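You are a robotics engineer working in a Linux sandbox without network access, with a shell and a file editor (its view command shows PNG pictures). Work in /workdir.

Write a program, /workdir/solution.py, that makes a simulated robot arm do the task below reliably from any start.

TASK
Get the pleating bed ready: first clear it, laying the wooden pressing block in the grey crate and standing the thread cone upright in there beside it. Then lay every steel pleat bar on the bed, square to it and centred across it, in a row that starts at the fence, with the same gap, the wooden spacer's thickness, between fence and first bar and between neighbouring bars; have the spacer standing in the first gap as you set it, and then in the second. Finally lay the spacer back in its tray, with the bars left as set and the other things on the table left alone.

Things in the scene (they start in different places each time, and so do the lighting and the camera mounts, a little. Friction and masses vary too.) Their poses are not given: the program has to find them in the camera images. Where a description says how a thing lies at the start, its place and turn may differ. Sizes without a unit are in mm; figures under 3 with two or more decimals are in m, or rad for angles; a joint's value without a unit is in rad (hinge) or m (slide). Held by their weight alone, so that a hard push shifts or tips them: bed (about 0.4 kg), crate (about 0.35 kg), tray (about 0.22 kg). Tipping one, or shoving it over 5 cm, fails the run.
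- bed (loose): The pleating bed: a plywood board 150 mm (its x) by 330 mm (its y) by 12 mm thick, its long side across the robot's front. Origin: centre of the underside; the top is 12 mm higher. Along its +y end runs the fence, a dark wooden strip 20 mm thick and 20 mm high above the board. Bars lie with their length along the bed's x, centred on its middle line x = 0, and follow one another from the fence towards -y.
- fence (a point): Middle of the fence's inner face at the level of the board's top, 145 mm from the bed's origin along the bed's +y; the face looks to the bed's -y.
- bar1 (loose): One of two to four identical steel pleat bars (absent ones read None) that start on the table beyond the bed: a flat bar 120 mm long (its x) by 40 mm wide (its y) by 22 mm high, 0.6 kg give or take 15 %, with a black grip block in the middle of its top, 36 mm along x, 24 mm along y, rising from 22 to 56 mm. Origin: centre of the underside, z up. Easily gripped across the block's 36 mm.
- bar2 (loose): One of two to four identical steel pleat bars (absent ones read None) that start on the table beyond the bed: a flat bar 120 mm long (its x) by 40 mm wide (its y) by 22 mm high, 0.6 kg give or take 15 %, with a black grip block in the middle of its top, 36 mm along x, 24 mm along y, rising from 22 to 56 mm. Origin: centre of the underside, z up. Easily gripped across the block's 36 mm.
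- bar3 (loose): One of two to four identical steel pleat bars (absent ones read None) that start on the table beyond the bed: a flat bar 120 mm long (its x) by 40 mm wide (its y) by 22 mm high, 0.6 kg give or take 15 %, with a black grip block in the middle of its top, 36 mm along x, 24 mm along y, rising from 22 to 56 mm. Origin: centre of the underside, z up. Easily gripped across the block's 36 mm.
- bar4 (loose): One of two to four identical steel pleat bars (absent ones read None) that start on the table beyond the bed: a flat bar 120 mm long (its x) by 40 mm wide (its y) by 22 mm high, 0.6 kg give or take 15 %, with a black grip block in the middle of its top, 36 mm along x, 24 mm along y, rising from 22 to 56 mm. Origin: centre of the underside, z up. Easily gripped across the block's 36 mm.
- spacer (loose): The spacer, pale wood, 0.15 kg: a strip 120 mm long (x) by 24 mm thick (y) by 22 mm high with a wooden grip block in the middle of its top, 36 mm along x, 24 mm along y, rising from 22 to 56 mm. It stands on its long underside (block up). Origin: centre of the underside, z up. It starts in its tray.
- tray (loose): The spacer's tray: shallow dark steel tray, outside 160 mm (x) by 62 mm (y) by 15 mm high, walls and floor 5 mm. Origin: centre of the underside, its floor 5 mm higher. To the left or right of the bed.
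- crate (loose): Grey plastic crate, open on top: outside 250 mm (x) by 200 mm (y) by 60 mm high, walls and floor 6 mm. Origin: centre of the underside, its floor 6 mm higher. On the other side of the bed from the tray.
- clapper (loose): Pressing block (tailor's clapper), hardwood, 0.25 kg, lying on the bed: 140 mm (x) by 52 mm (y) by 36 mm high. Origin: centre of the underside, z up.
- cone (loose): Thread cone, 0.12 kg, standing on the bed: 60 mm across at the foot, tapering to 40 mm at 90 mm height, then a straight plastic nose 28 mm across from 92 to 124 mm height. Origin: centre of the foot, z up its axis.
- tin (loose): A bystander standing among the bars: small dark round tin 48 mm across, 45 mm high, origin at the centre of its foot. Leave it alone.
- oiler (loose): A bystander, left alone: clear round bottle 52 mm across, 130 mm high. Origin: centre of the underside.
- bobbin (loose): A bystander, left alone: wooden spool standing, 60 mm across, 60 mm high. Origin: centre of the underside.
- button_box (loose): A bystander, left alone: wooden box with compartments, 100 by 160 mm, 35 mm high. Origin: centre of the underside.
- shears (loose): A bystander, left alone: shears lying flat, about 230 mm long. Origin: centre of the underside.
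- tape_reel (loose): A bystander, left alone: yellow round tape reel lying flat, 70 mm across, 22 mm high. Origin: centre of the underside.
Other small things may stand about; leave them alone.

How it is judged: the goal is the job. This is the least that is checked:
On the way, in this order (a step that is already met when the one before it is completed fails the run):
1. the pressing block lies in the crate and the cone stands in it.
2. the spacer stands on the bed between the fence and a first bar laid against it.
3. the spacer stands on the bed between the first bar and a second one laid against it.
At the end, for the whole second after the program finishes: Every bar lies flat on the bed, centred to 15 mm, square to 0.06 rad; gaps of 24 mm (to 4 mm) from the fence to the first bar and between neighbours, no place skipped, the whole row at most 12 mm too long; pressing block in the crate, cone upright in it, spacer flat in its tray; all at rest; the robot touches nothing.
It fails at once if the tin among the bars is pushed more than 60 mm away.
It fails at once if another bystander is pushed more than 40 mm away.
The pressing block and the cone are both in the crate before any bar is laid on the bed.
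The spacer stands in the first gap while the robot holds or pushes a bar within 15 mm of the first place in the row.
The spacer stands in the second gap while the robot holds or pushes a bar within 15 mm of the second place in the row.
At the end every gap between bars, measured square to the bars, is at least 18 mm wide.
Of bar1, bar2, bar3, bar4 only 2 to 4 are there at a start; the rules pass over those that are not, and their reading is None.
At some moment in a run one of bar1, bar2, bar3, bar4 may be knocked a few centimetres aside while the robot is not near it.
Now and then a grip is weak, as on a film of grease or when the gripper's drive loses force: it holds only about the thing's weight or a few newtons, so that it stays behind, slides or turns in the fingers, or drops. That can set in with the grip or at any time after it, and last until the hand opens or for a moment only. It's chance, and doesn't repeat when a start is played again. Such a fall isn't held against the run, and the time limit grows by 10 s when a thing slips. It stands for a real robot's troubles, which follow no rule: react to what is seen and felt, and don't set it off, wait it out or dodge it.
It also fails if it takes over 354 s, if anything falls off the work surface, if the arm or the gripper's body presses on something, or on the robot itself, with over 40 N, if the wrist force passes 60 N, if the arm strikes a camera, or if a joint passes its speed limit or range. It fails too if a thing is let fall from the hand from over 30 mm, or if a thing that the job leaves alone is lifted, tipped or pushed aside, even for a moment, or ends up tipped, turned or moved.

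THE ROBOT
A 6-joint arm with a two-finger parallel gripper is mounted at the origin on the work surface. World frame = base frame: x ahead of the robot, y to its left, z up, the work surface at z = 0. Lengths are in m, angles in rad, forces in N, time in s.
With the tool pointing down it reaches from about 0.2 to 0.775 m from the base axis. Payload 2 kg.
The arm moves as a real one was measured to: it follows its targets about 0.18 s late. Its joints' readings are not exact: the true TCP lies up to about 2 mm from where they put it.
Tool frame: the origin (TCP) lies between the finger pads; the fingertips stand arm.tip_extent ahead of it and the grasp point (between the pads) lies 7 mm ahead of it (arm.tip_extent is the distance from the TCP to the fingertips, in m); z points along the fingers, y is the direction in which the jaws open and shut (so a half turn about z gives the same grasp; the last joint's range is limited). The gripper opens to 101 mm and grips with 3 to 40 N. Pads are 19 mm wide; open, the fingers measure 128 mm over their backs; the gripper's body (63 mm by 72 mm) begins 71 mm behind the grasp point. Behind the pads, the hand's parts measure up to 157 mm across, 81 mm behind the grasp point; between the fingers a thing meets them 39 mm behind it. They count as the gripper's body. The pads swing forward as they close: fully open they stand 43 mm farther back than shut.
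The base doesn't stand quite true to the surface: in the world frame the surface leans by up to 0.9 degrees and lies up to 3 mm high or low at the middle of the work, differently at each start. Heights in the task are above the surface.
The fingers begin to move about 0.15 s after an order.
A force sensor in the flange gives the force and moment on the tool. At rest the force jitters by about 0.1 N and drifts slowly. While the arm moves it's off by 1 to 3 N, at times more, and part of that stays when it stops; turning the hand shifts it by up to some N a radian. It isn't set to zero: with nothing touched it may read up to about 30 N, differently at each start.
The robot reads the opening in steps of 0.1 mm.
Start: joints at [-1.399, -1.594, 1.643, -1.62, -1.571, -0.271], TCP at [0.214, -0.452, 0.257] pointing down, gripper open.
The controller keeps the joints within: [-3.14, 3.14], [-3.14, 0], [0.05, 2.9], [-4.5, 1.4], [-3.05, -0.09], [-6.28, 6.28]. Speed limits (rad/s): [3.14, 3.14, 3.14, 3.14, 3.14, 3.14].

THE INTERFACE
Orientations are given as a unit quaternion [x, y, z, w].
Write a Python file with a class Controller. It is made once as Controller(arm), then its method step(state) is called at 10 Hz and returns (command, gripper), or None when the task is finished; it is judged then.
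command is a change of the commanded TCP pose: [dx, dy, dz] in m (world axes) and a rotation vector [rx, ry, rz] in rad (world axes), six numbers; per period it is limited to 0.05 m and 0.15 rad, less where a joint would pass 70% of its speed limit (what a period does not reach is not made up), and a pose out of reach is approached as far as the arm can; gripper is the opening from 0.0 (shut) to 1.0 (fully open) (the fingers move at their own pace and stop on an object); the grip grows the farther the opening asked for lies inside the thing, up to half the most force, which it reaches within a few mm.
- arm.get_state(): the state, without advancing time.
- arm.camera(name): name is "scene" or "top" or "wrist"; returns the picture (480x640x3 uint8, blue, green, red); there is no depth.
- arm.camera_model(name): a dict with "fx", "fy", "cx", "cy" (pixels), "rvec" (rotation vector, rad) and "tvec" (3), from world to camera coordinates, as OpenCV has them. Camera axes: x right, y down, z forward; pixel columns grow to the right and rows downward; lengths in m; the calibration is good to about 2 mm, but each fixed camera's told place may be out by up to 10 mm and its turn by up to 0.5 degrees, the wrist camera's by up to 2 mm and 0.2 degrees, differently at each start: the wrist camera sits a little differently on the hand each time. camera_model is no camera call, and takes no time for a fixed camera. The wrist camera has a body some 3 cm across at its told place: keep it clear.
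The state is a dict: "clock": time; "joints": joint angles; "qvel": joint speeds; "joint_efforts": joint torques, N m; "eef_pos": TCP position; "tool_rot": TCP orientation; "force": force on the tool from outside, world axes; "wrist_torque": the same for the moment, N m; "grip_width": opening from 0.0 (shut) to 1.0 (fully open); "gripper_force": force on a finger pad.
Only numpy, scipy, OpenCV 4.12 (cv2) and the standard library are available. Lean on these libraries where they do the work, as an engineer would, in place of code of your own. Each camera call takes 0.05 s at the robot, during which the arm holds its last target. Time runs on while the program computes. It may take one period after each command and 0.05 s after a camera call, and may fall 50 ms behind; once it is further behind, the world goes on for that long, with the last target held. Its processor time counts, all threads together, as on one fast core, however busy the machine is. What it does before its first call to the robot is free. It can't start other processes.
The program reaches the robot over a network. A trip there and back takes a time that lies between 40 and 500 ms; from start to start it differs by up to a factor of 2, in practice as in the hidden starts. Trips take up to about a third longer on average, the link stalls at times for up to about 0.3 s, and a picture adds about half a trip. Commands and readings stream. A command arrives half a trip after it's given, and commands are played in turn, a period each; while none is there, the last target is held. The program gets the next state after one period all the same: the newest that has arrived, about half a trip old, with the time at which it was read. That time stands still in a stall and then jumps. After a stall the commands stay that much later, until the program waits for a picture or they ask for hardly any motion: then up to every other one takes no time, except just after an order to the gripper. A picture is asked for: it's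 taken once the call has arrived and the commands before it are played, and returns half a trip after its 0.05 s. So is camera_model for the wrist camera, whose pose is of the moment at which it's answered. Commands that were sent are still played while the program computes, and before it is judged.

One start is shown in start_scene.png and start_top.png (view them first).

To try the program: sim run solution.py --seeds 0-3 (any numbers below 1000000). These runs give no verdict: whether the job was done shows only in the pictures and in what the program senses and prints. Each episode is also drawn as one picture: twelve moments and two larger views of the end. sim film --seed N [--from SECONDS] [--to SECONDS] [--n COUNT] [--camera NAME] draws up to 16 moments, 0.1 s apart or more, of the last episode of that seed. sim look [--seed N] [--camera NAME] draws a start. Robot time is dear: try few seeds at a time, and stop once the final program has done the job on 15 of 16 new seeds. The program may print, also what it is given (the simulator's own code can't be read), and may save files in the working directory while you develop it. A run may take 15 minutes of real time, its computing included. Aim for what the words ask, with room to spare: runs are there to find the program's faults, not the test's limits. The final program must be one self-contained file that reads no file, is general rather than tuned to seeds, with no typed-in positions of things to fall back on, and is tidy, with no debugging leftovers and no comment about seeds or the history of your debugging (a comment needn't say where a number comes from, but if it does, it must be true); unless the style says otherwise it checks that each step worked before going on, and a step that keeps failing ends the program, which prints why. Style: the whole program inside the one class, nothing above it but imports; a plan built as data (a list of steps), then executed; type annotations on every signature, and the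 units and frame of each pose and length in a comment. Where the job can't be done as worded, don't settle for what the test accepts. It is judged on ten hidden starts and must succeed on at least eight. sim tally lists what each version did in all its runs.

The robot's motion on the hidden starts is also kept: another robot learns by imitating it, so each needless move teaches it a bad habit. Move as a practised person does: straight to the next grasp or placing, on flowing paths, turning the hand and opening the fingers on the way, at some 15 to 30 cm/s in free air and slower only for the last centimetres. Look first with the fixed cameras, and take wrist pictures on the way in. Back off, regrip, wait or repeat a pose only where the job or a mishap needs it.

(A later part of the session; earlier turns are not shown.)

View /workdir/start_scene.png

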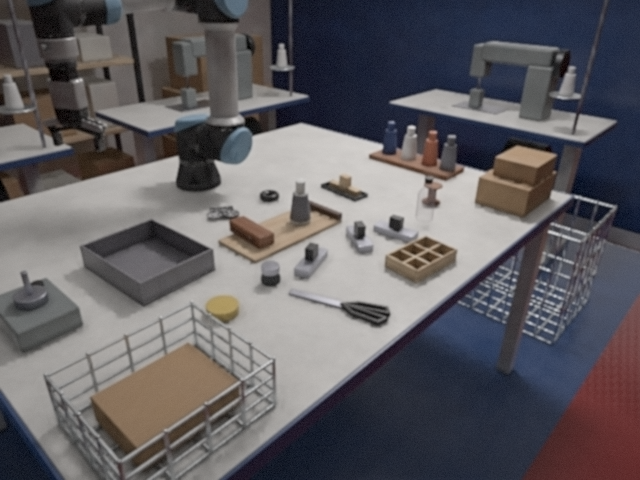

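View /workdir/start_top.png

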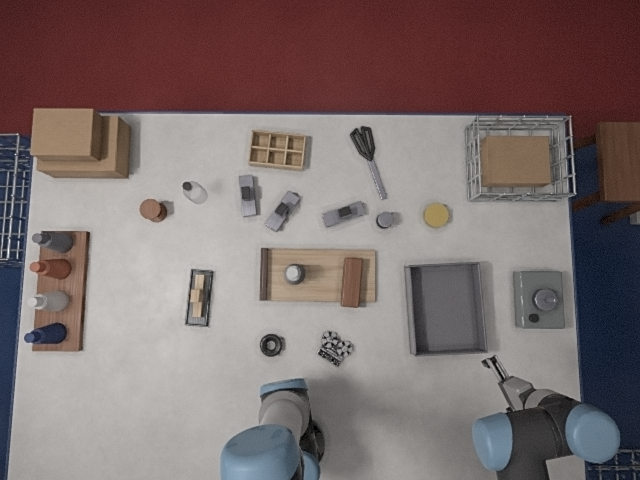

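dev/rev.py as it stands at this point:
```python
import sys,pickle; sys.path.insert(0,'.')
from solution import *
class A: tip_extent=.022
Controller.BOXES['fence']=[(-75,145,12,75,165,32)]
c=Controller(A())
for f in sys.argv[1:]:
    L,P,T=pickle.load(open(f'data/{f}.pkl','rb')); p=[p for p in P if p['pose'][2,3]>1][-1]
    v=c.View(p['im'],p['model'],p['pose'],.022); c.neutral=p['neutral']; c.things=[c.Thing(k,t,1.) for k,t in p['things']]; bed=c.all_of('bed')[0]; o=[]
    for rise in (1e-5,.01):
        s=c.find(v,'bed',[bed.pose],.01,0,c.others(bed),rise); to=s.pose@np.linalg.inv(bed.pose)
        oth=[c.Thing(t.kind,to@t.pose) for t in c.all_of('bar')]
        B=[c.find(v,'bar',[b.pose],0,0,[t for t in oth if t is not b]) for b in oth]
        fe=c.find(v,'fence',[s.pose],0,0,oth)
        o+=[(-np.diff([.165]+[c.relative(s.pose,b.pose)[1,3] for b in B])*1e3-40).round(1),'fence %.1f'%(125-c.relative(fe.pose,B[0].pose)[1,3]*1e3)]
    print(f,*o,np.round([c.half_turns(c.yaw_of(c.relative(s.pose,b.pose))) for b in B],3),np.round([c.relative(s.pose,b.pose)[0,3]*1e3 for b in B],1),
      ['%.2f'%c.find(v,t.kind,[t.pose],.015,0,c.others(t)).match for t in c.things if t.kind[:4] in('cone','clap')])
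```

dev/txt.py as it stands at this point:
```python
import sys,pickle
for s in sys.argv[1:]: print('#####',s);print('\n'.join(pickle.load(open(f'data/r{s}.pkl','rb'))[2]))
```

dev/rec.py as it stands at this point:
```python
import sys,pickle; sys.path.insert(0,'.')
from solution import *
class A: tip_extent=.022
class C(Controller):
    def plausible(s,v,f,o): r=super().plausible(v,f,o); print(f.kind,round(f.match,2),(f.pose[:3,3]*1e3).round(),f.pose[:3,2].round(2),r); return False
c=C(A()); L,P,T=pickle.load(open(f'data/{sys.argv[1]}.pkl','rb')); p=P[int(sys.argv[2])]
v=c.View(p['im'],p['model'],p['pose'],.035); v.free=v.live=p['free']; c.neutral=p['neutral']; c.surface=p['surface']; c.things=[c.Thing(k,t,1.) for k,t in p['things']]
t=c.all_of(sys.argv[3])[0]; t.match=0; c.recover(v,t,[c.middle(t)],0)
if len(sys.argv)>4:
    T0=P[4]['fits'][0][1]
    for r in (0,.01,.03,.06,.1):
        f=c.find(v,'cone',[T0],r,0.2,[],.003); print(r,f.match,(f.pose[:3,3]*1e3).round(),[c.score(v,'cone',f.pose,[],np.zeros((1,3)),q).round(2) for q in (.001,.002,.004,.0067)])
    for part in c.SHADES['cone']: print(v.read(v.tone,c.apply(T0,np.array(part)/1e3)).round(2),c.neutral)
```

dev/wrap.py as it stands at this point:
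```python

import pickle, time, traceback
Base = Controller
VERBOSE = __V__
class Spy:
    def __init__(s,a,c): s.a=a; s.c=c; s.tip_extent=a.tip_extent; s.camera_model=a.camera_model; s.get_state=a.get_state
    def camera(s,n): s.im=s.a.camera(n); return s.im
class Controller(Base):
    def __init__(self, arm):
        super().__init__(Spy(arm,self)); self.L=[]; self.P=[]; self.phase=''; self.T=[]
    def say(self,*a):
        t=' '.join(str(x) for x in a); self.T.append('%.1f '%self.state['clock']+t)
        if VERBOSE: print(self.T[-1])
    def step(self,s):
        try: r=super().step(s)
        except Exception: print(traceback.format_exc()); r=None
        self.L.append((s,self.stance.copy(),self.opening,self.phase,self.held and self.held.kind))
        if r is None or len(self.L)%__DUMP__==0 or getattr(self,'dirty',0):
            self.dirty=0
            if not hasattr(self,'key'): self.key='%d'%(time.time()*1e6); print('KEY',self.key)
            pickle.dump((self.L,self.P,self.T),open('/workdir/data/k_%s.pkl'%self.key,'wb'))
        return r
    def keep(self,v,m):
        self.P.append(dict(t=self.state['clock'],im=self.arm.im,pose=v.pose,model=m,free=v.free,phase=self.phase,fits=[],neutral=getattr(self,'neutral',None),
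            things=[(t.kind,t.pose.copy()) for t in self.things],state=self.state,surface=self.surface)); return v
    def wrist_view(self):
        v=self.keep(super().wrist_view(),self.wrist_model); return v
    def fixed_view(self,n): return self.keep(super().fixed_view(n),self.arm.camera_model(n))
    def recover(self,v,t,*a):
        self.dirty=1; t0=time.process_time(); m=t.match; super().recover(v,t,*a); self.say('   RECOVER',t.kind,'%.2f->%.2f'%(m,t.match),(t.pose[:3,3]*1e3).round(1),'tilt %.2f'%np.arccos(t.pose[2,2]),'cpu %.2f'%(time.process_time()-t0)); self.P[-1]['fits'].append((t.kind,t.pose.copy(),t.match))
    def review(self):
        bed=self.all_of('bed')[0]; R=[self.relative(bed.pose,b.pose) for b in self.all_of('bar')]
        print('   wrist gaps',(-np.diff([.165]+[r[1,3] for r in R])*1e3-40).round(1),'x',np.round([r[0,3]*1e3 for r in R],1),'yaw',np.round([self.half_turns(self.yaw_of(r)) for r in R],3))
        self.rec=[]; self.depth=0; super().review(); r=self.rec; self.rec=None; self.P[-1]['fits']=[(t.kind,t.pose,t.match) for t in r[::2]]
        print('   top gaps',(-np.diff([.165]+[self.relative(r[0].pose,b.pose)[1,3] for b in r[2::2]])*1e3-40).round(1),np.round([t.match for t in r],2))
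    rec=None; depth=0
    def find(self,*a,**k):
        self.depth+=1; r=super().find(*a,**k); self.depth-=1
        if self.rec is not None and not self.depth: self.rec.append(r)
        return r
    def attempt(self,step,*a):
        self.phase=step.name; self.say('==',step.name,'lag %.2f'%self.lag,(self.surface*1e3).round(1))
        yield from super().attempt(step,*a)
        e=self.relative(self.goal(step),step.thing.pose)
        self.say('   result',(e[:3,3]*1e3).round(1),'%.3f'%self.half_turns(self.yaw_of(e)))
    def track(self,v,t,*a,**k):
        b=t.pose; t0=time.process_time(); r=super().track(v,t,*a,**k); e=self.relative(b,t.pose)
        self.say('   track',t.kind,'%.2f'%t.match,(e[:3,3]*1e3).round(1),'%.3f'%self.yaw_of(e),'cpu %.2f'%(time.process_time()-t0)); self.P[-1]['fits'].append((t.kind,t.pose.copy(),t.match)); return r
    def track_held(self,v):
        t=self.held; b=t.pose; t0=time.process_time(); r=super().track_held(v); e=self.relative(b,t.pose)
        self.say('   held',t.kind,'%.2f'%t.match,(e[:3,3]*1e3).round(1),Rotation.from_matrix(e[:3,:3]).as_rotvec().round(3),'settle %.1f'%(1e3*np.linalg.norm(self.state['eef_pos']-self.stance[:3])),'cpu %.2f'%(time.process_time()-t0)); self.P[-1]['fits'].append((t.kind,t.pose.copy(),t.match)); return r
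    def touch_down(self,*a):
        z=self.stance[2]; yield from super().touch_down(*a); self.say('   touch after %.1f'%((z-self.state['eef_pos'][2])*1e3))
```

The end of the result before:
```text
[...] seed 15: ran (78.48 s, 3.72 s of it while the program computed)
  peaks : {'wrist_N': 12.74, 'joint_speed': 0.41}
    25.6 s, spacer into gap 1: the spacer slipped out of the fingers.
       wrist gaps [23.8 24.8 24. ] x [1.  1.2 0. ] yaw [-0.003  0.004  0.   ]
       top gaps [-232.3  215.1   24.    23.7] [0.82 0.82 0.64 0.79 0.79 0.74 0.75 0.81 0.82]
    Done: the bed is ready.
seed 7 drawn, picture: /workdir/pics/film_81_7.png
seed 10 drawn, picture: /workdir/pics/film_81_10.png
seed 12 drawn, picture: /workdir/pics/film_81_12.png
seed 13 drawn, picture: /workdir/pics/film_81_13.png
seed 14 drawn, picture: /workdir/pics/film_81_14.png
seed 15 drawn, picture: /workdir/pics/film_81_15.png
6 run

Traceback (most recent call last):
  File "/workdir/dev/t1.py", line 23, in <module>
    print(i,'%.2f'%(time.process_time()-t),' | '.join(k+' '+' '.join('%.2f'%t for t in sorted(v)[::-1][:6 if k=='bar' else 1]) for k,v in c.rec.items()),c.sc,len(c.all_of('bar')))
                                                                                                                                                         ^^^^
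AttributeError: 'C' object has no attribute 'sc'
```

```bash
cd /workdir; sed -i "s/r=self.rec; self.rec=None/r=[t for t in self.rec if t.kind in('bed','bar')]; self.rec=None/; s/,np.round(\[t.match for t in r\],2))/)/" dev/wrap.py; sed -i "s/,c.sc,/,getattr(c,'sc',''),/" dev/t1.py;  python3 dev/rev.py r7 r10 r12 r13 r14 r15 | cut -c1-50; python3 dev/txt.py 14 | awk '$1>60'|grep -v tray; python3 dev/txt.py 10 12| awk '$1>38 || /###/' | grep -vE "tray|held"; cat >> dev/rec.py <<'E'
    place=c.middle(t); seed=c.seat(c.frame(*place),None)@c.tipped('cone'); o=c.search
    def sr(*a):
        r=o(*a); print([( (q[:2,3]*1e3).round().tolist(),round(c.yaw_of(q),2),float(c.score(v,'cone',q,[],np.zeros((1,3)),a[4])[0].round(2))) for q in r[:8]]); return r
    c.search=sr; f=c.find(v,'cone',[seed],.1,np.pi,[],.005); print(f.match)
E
python3 dev/rec.py j1 5 cone x | tail -6
```

```text
r7 [23.2 23.4 23.6] fence 23.2 [23.3 23.3 23.5] fe
r10 [21.8 24.4 23.4] fence 21.4 [21.1 23.5 22.6] f
r12 [24.4 24.8 23.2] fence 24.1 [24.3 24.7 23.1] f
r13 [22.6 24.5 24.9] fence 22.5 [22.  23.7 23.9] f
r14 [20.3 24.1 22.6 23.4] fence 20.5 [20.4 23.1 21
r15 [22.5 24.3 23.8] fence 23.3 [23.  23.5 23. ] f
61.6    track bar 0.72 [-1.  -4.   0.8] -0.013 cpu 0.08
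65.5    held bar 0.72 [0.8 1.4 1.5] [-0.001 -0.    -0.006] settle 0.0 cpu 0.07
65.5    track bed 0.82 [ 0.7 -0.1 -1.7] -0.022 cpu 0.02
65.5    track bar 0.85 [-6.6  2.6 -1.1] -0.015 cpu 0.03
67.8    touch after 2.6
68.4    track bed 0.75 [ 0.4 -0.  -0.8] -0.004 cpu 0.02
68.4    track bar 0.84 [-0.3 -0.   2. ] 0.004 cpu 0.03
68.4    track bar 0.70 [ 0.5 -0.2 -0.3] -0.000 cpu 0.03
68.4    result [ 0.5 -0.2 -0.3] -0.000
68.4 == bar 4 onto the bed lag 0.39 [ 2.8 -5.8 -3.1]
71.1    track bar 0.70 [ 4.1  2.4 -1.5] -0.063 cpu 0.09
75.9    held bar 0.70 [ 0.9 -1.3  0.4] [-0.    -0.    -0.005] settle 0.0 cpu 0.07
75.9    track bed 0.87 [ 0.5  2.9 -0.3] 0.017 cpu 0.02
75.9    track bar 0.92 [ 1.1  1.2 -0.8] 0.009 cpu 0.03
78.2    touch after 2.2
78.9    track bed 0.89 [ 1.1 -0.  -1. ] -0.002 cpu 0.02
78.9    track bar 0.88 [-0.3  0.1  1.3] 0.002 cpu 0.03
78.9    track bar 0.69 [ 0.5 -0.3 -0.2] -0.001 cpu 0.03
78.9    result [ 0.5 -0.3 -0.2] -0.001
80.6    track bed 0.87 [-0.2  1.5 -0.2] -0.001 cpu 0.03
80.6    track bar 0.80 [-0.8  0.4 -0.6] -0.021 cpu 0.03
80.6    track spacer 0.75 [-1.3 -0.2 -0.7] -0.014 cpu 0.09
85.0    held spacer 0.75 [ 1.3 -3.7 -0.2] [-0.     0.001 -0.012] settle 0.0 cpu 0.05
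87.5    touch after 3.9
88.1    track spacer 0.82 [0.3 1.2 1. ] 0.024 cpu 0.02
88.1    result [0.3 1.2 1. ] 0.024
89.0 == bar 1 onto the bed lag 0.39 [ 2.6 -5.6 -3.1]
91.8    track bed 0.87 [ 1. -1. -0.] 0.002 cpu 0.03
91.8    track bar 0.83 [-1.2 -1.9  0.2] -0.021 cpu 0.10
91.8    result [ 0.7  1.8 -1.3] -0.022
##### 10
38.6    track bed 0.94 [ 0.8  0.2 -0.7] 0.001 cpu 0.02
38.6    track spacer 0.86 [-0.2  0.  -0.1] -0.015 cpu 0.02
40.8    touch after 2.3
41.3    track bed 0.92 [-0.2  1.5  0.7] 0.005 cpu 0.02
41.3    track spacer 0.79 [-0.2 -0.   0.6] 0.012 cpu 0.02
41.3    track bar 0.73 [ 1.5 -0.8  0.2] 0.006 cpu 0.02
41.3    result [ 1.5 -0.3  0.2] 0.006
41.3 == spacer into gap 2 lag 0.38 [-16.1   9.    8.5]
42.6    track bed 0.91 [-0.9  1.4  0.2] -0.003 cpu 0.02
42.6    track spacer 0.79 [ 0.1  0.2 -0.3] -0.002 cpu 0.08
45.8    track bed 0.86 [ 1.5 -1.3 -0.9] 0.004 cpu 0.02
45.8    track bar 0.90 [ 0.1 -0.5 -1.7] -0.009 cpu 0.03
47.7    touch after 1.1
48.2    track bed 0.91 [-0.1 -0.3  0.7] 0.001 cpu 0.02
48.2    track bar 0.87 [-0.1  0.   0.3] -0.009 cpu 0.03
48.2    track spacer 0.64 [0.5 1.7 1.2] 0.000 cpu 0.02
48.2    result [0.5 1.7 1.2] 0.000
48.2 == bar 2 onto the bed lag 0.38 [-16.2   9.    8.5]
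50.3    track bar 0.76 [ 36.9 -27.5  -1.4] -0.068 cpu 0.10
54.7    track bed 0.92 [ 0.3  0.  -0.2] -0.003 cpu 0.02
54.7    track spacer 0.81 [ 0.8 -0.5 -0.5] -0.012 cpu 0.02
54.7    track bar 0.91 [ 0.8  0.8 -0.2] 0.018 cpu 0.03
57.3    touch after 3.6
57.8    track bed 0.93 [ 0.3 -0.   0.1] -0.000 cpu 0.02
57.8    track spacer 0.81 [-0.2  1.5  0.6] 0.017 cpu 0.03
57.8    track bar 0.92 [-0.3  2.1  0.8] -0.004 cpu 0.03
57.8    track bar 0.74 [ 0.6 -0.7  0.5] 0.015 cpu 0.03
57.8    result [ 0.6 -0.6  0.5] 0.015
57.8 == bar 3 onto the bed lag 0.38 [-12.    8.4   6.5]
59.7    track bar 0.79 [ 2.1 -4.3 -1.1] -0.008 cpu 0.10
63.5    track bed 0.93 [ 1.   0.  -0.1] -0.003 cpu 0.02
63.5    track bar 0.90 [ 1.   0.1 -2.4] -0.002 cpu 0.04
65.8    touch after 2.7
66.3    track bed 0.93 [ 1.2  0.  -0.5] 0.003 cpu 0.02
66.3    track bar 0.93 [-0.2  0.1  1.4] -0.008 cpu 0.04
66.3    track bar 0.83 [ 0.5 -0.2 -0.1] -0.001 cpu 0.03
66.3    result [ 0.5 -0.2 -0.1] -0.001
67.8    track bed 0.90 [ 0.1 -0.5 -0.1] -0.000 cpu 0.03
67.8    track bar 0.89 [-0.3  2.1 -0.8] 0.007 cpu 0.03
67.8    track spacer 0.77 [-0.4  0.5 -0.2] -0.002 cpu 0.09
74.1    touch after 3.4
74.6    track spacer 0.85 [0.8 0.3 1.6] -0.007 cpu 0.02
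74.6    result [0.8 0.3 1.6] -0.007
##### 12
40.8    track bed 0.90 [ 2.1 -0.5 -0.6] 0.009 cpu 0.02
40.8    track spacer 0.82 [ 0.4 -0.3 -0.8] -0.021 cpu 0.02
43.0    touch after 2.6
43.5    track bed 0.91 [-0.2  1.8  0.4] 0.007 cpu 0.02
43.5    track spacer 0.71 [ 0.1 -0.9 -0.2] 0.007 cpu 0.02
43.5    track bar 0.64 [ 1.2 -1.  -0.4] -0.007 cpu 0.03
43.5    result [ 1.2 -1.4 -0.4] -0.007
43.5 == spacer into gap 2 lag 0.36 [-0.6 -7.7  0.6]
44.7    track bed 0.87 [0.8 0.2 0.2] 0.009 cpu 0.02
44.7    track spacer 0.75 [-0.   1.3  1.9] -0.032 cpu 0.08
47.9    track bed 0.85 [ 0.5  0.  -0.7] -0.005 cpu 0.02
47.9    track bar 0.91 [-0.1  0.1 -0.7] -0.003 cpu 0.03
49.8    touch after 1.2
50.3    track bed 0.92 [-0.9 -0.4  0.4] -0.005 cpu 0.02
50.3    track bar 0.85 [0.1 0.2 0.4] 0.004 cpu 0.03
50.3    track spacer 0.64 [0.5 1.5 1.8] -0.003 cpu 0.02
50.3    result [0.5 1.5 1.8] -0.003
50.3 == bar 2 onto the bed lag 0.36 [-0.7 -7.7  0.6]
52.4    track bar 0.68 [70.2 11.7  1.7] -0.022 cpu 0.09
57.0    track bed 0.94 [ 0.2 -0.  -0.3] -0.004 cpu 0.02
57.0    track spacer 0.83 [ 0.7 -0.7 -1.3] 0.013 cpu 0.02
57.0    track bar 0.91 [ 0.6  0.5 -2.1] 0.004 cpu 0.03
58.6    touch after 0.7
59.1    track bed 0.95 [ 0.2 -0.  -0.3] -0.002 cpu 0.02
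59.1    track spacer 0.77 [-0.1  0.2  0.7] -0.003 cpu 0.02
59.1    track bar 0.87 [-0.1  0.2  1.6] 0.001 cpu 0.03
59.1    track bar 0.76 [ 0.6 -1.8 -0.7] -0.003 cpu 0.03
59.1    result [ 0.6 -1.3 -0.7] -0.003
59.1 == bar 3 onto the bed lag 0.36 [ 0.4 -8.1  0.2]
61.0    track bar 0.77 [ 0.1 -2.9 -0.8] -0.005 cpu 0.09
64.7    track bed 0.95 [ 1.1 -2.  -0.8] -0.004 cpu 0.02
64.7    track bar 0.92 [ 0.9  0.3 -1.4] -0.001 cpu 0.03
67.1    touch after 3.5
67.5    track bed 0.95 [ 1.1 -0.  -0.2] -0.002 cpu 0.02
67.5    track bar 0.92 [-0.1  0.9  1.8] 0.012 cpu 0.04
67.5    track bar 0.85 [ 0.5 -1.4 -1.5] -0.003 cpu 0.03
67.5    result [ 0.5 -1.4 -1.5] -0.003
69.0    track bed 0.92 [-0.1  0.9 -0.4] -0.001 cpu 0.02
69.0    track bar 0.90 [-0.3  0.2 -0.5] -0.003 cpu 0.03
69.0    track spacer 0.74 [-0.5  0.4  0.3] -0.004 cpu 0.10
75.0    touch after 2.7
75.5    track spacer 0.75 [0.1 3.7 1.1] -0.004 cpu 0.03
75.5    result [0.1 3.7 1.1] -0.004
[([247.0, -146.0], 2.58, 0.3100000023841858), ([241.0, -139.0], 2.42, 0.3100000023841858), ([247.0, -139.0], 2.5, 0.3100000023841858), ([227.0, -79.0], 1.45, 0.20999999344348907), ([247.0, -146.0], 2.66, 0.33000001311302185), ([227.0, -79.0], 1.29, 0.28999999165534973), ([321.0, -59.0], 0.32, 0.33000001311302185), ([314.0, -153.0], 2.82, 0.33000001311302185)]
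[([241.0, -138.0], 2.6, 0.2199999988079071), ([243.0, -141.0], 2.59, 0.2199999988079071), ([248.0, -143.0], 2.63, 0.2199999988079071), ([246.0, -140.0], 2.58, 0.20999999344348907), ([240.0, -138.0], 2.62, 0.20000000298023224), ([241.0, -138.0], 2.54, 0.20000000298023224), ([242.0, -138.0], 2.57, 0.20000000298023224), ([244.0, -138.0], 2.56, 0.1899999976158142)]
[([240.0, -136.0], 2.47, 0.1899999976158142), ([241.0, -136.0], 2.43, 0.18000000715255737), ([242.0, -132.0], 2.41, 0.18000000715255737), ([237.0, -135.0], 2.37, 0.18000000715255737), ([241.0, -140.0], 2.46, 0.1599999964237213), ([241.0, -136.0], 2.38, 0.17000000178813934), ([242.0, -136.0], 2.42, 0.1599999964237213), ([238.0, -135.0], 2.44, 0.17000000178813934)]
[([241.0, -135.0], 2.52, 0.2199999988079071), ([240.0, -135.0], 2.55, 0.23000000417232513), ([242.0, -136.0], 2.54, 0.20999999344348907), ([241.0, -135.0], 2.51, 0.20000000298023224), ([242.0, -135.0], 2.49, 0.20000000298023224), ([240.0, -136.0], 2.46, 0.1899999976158142), ([240.0, -134.0], 2.5, 0.1899999976158142), ([240.0, -136.0], 2.48, 0.1899999976158142)]
[([227.0, -86.0], 1.46, 0.18000000715255737), ([227.0, -86.0], 1.49, 0.1899999976158142), ([226.0, -86.0], 1.5, 0.18000000715255737), ([227.0, -86.0], 1.48, 0.18000000715255737), ([229.0, -74.0], 1.4, 0.1599999964237213), ([228.0, -75.0], 1.44, 0.15000000596046448), ([226.0, -82.0], 1.45, 0.15000000596046448), ([230.0, -75.0], 1.43, 0.15000000596046448)]
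0.20780773
```

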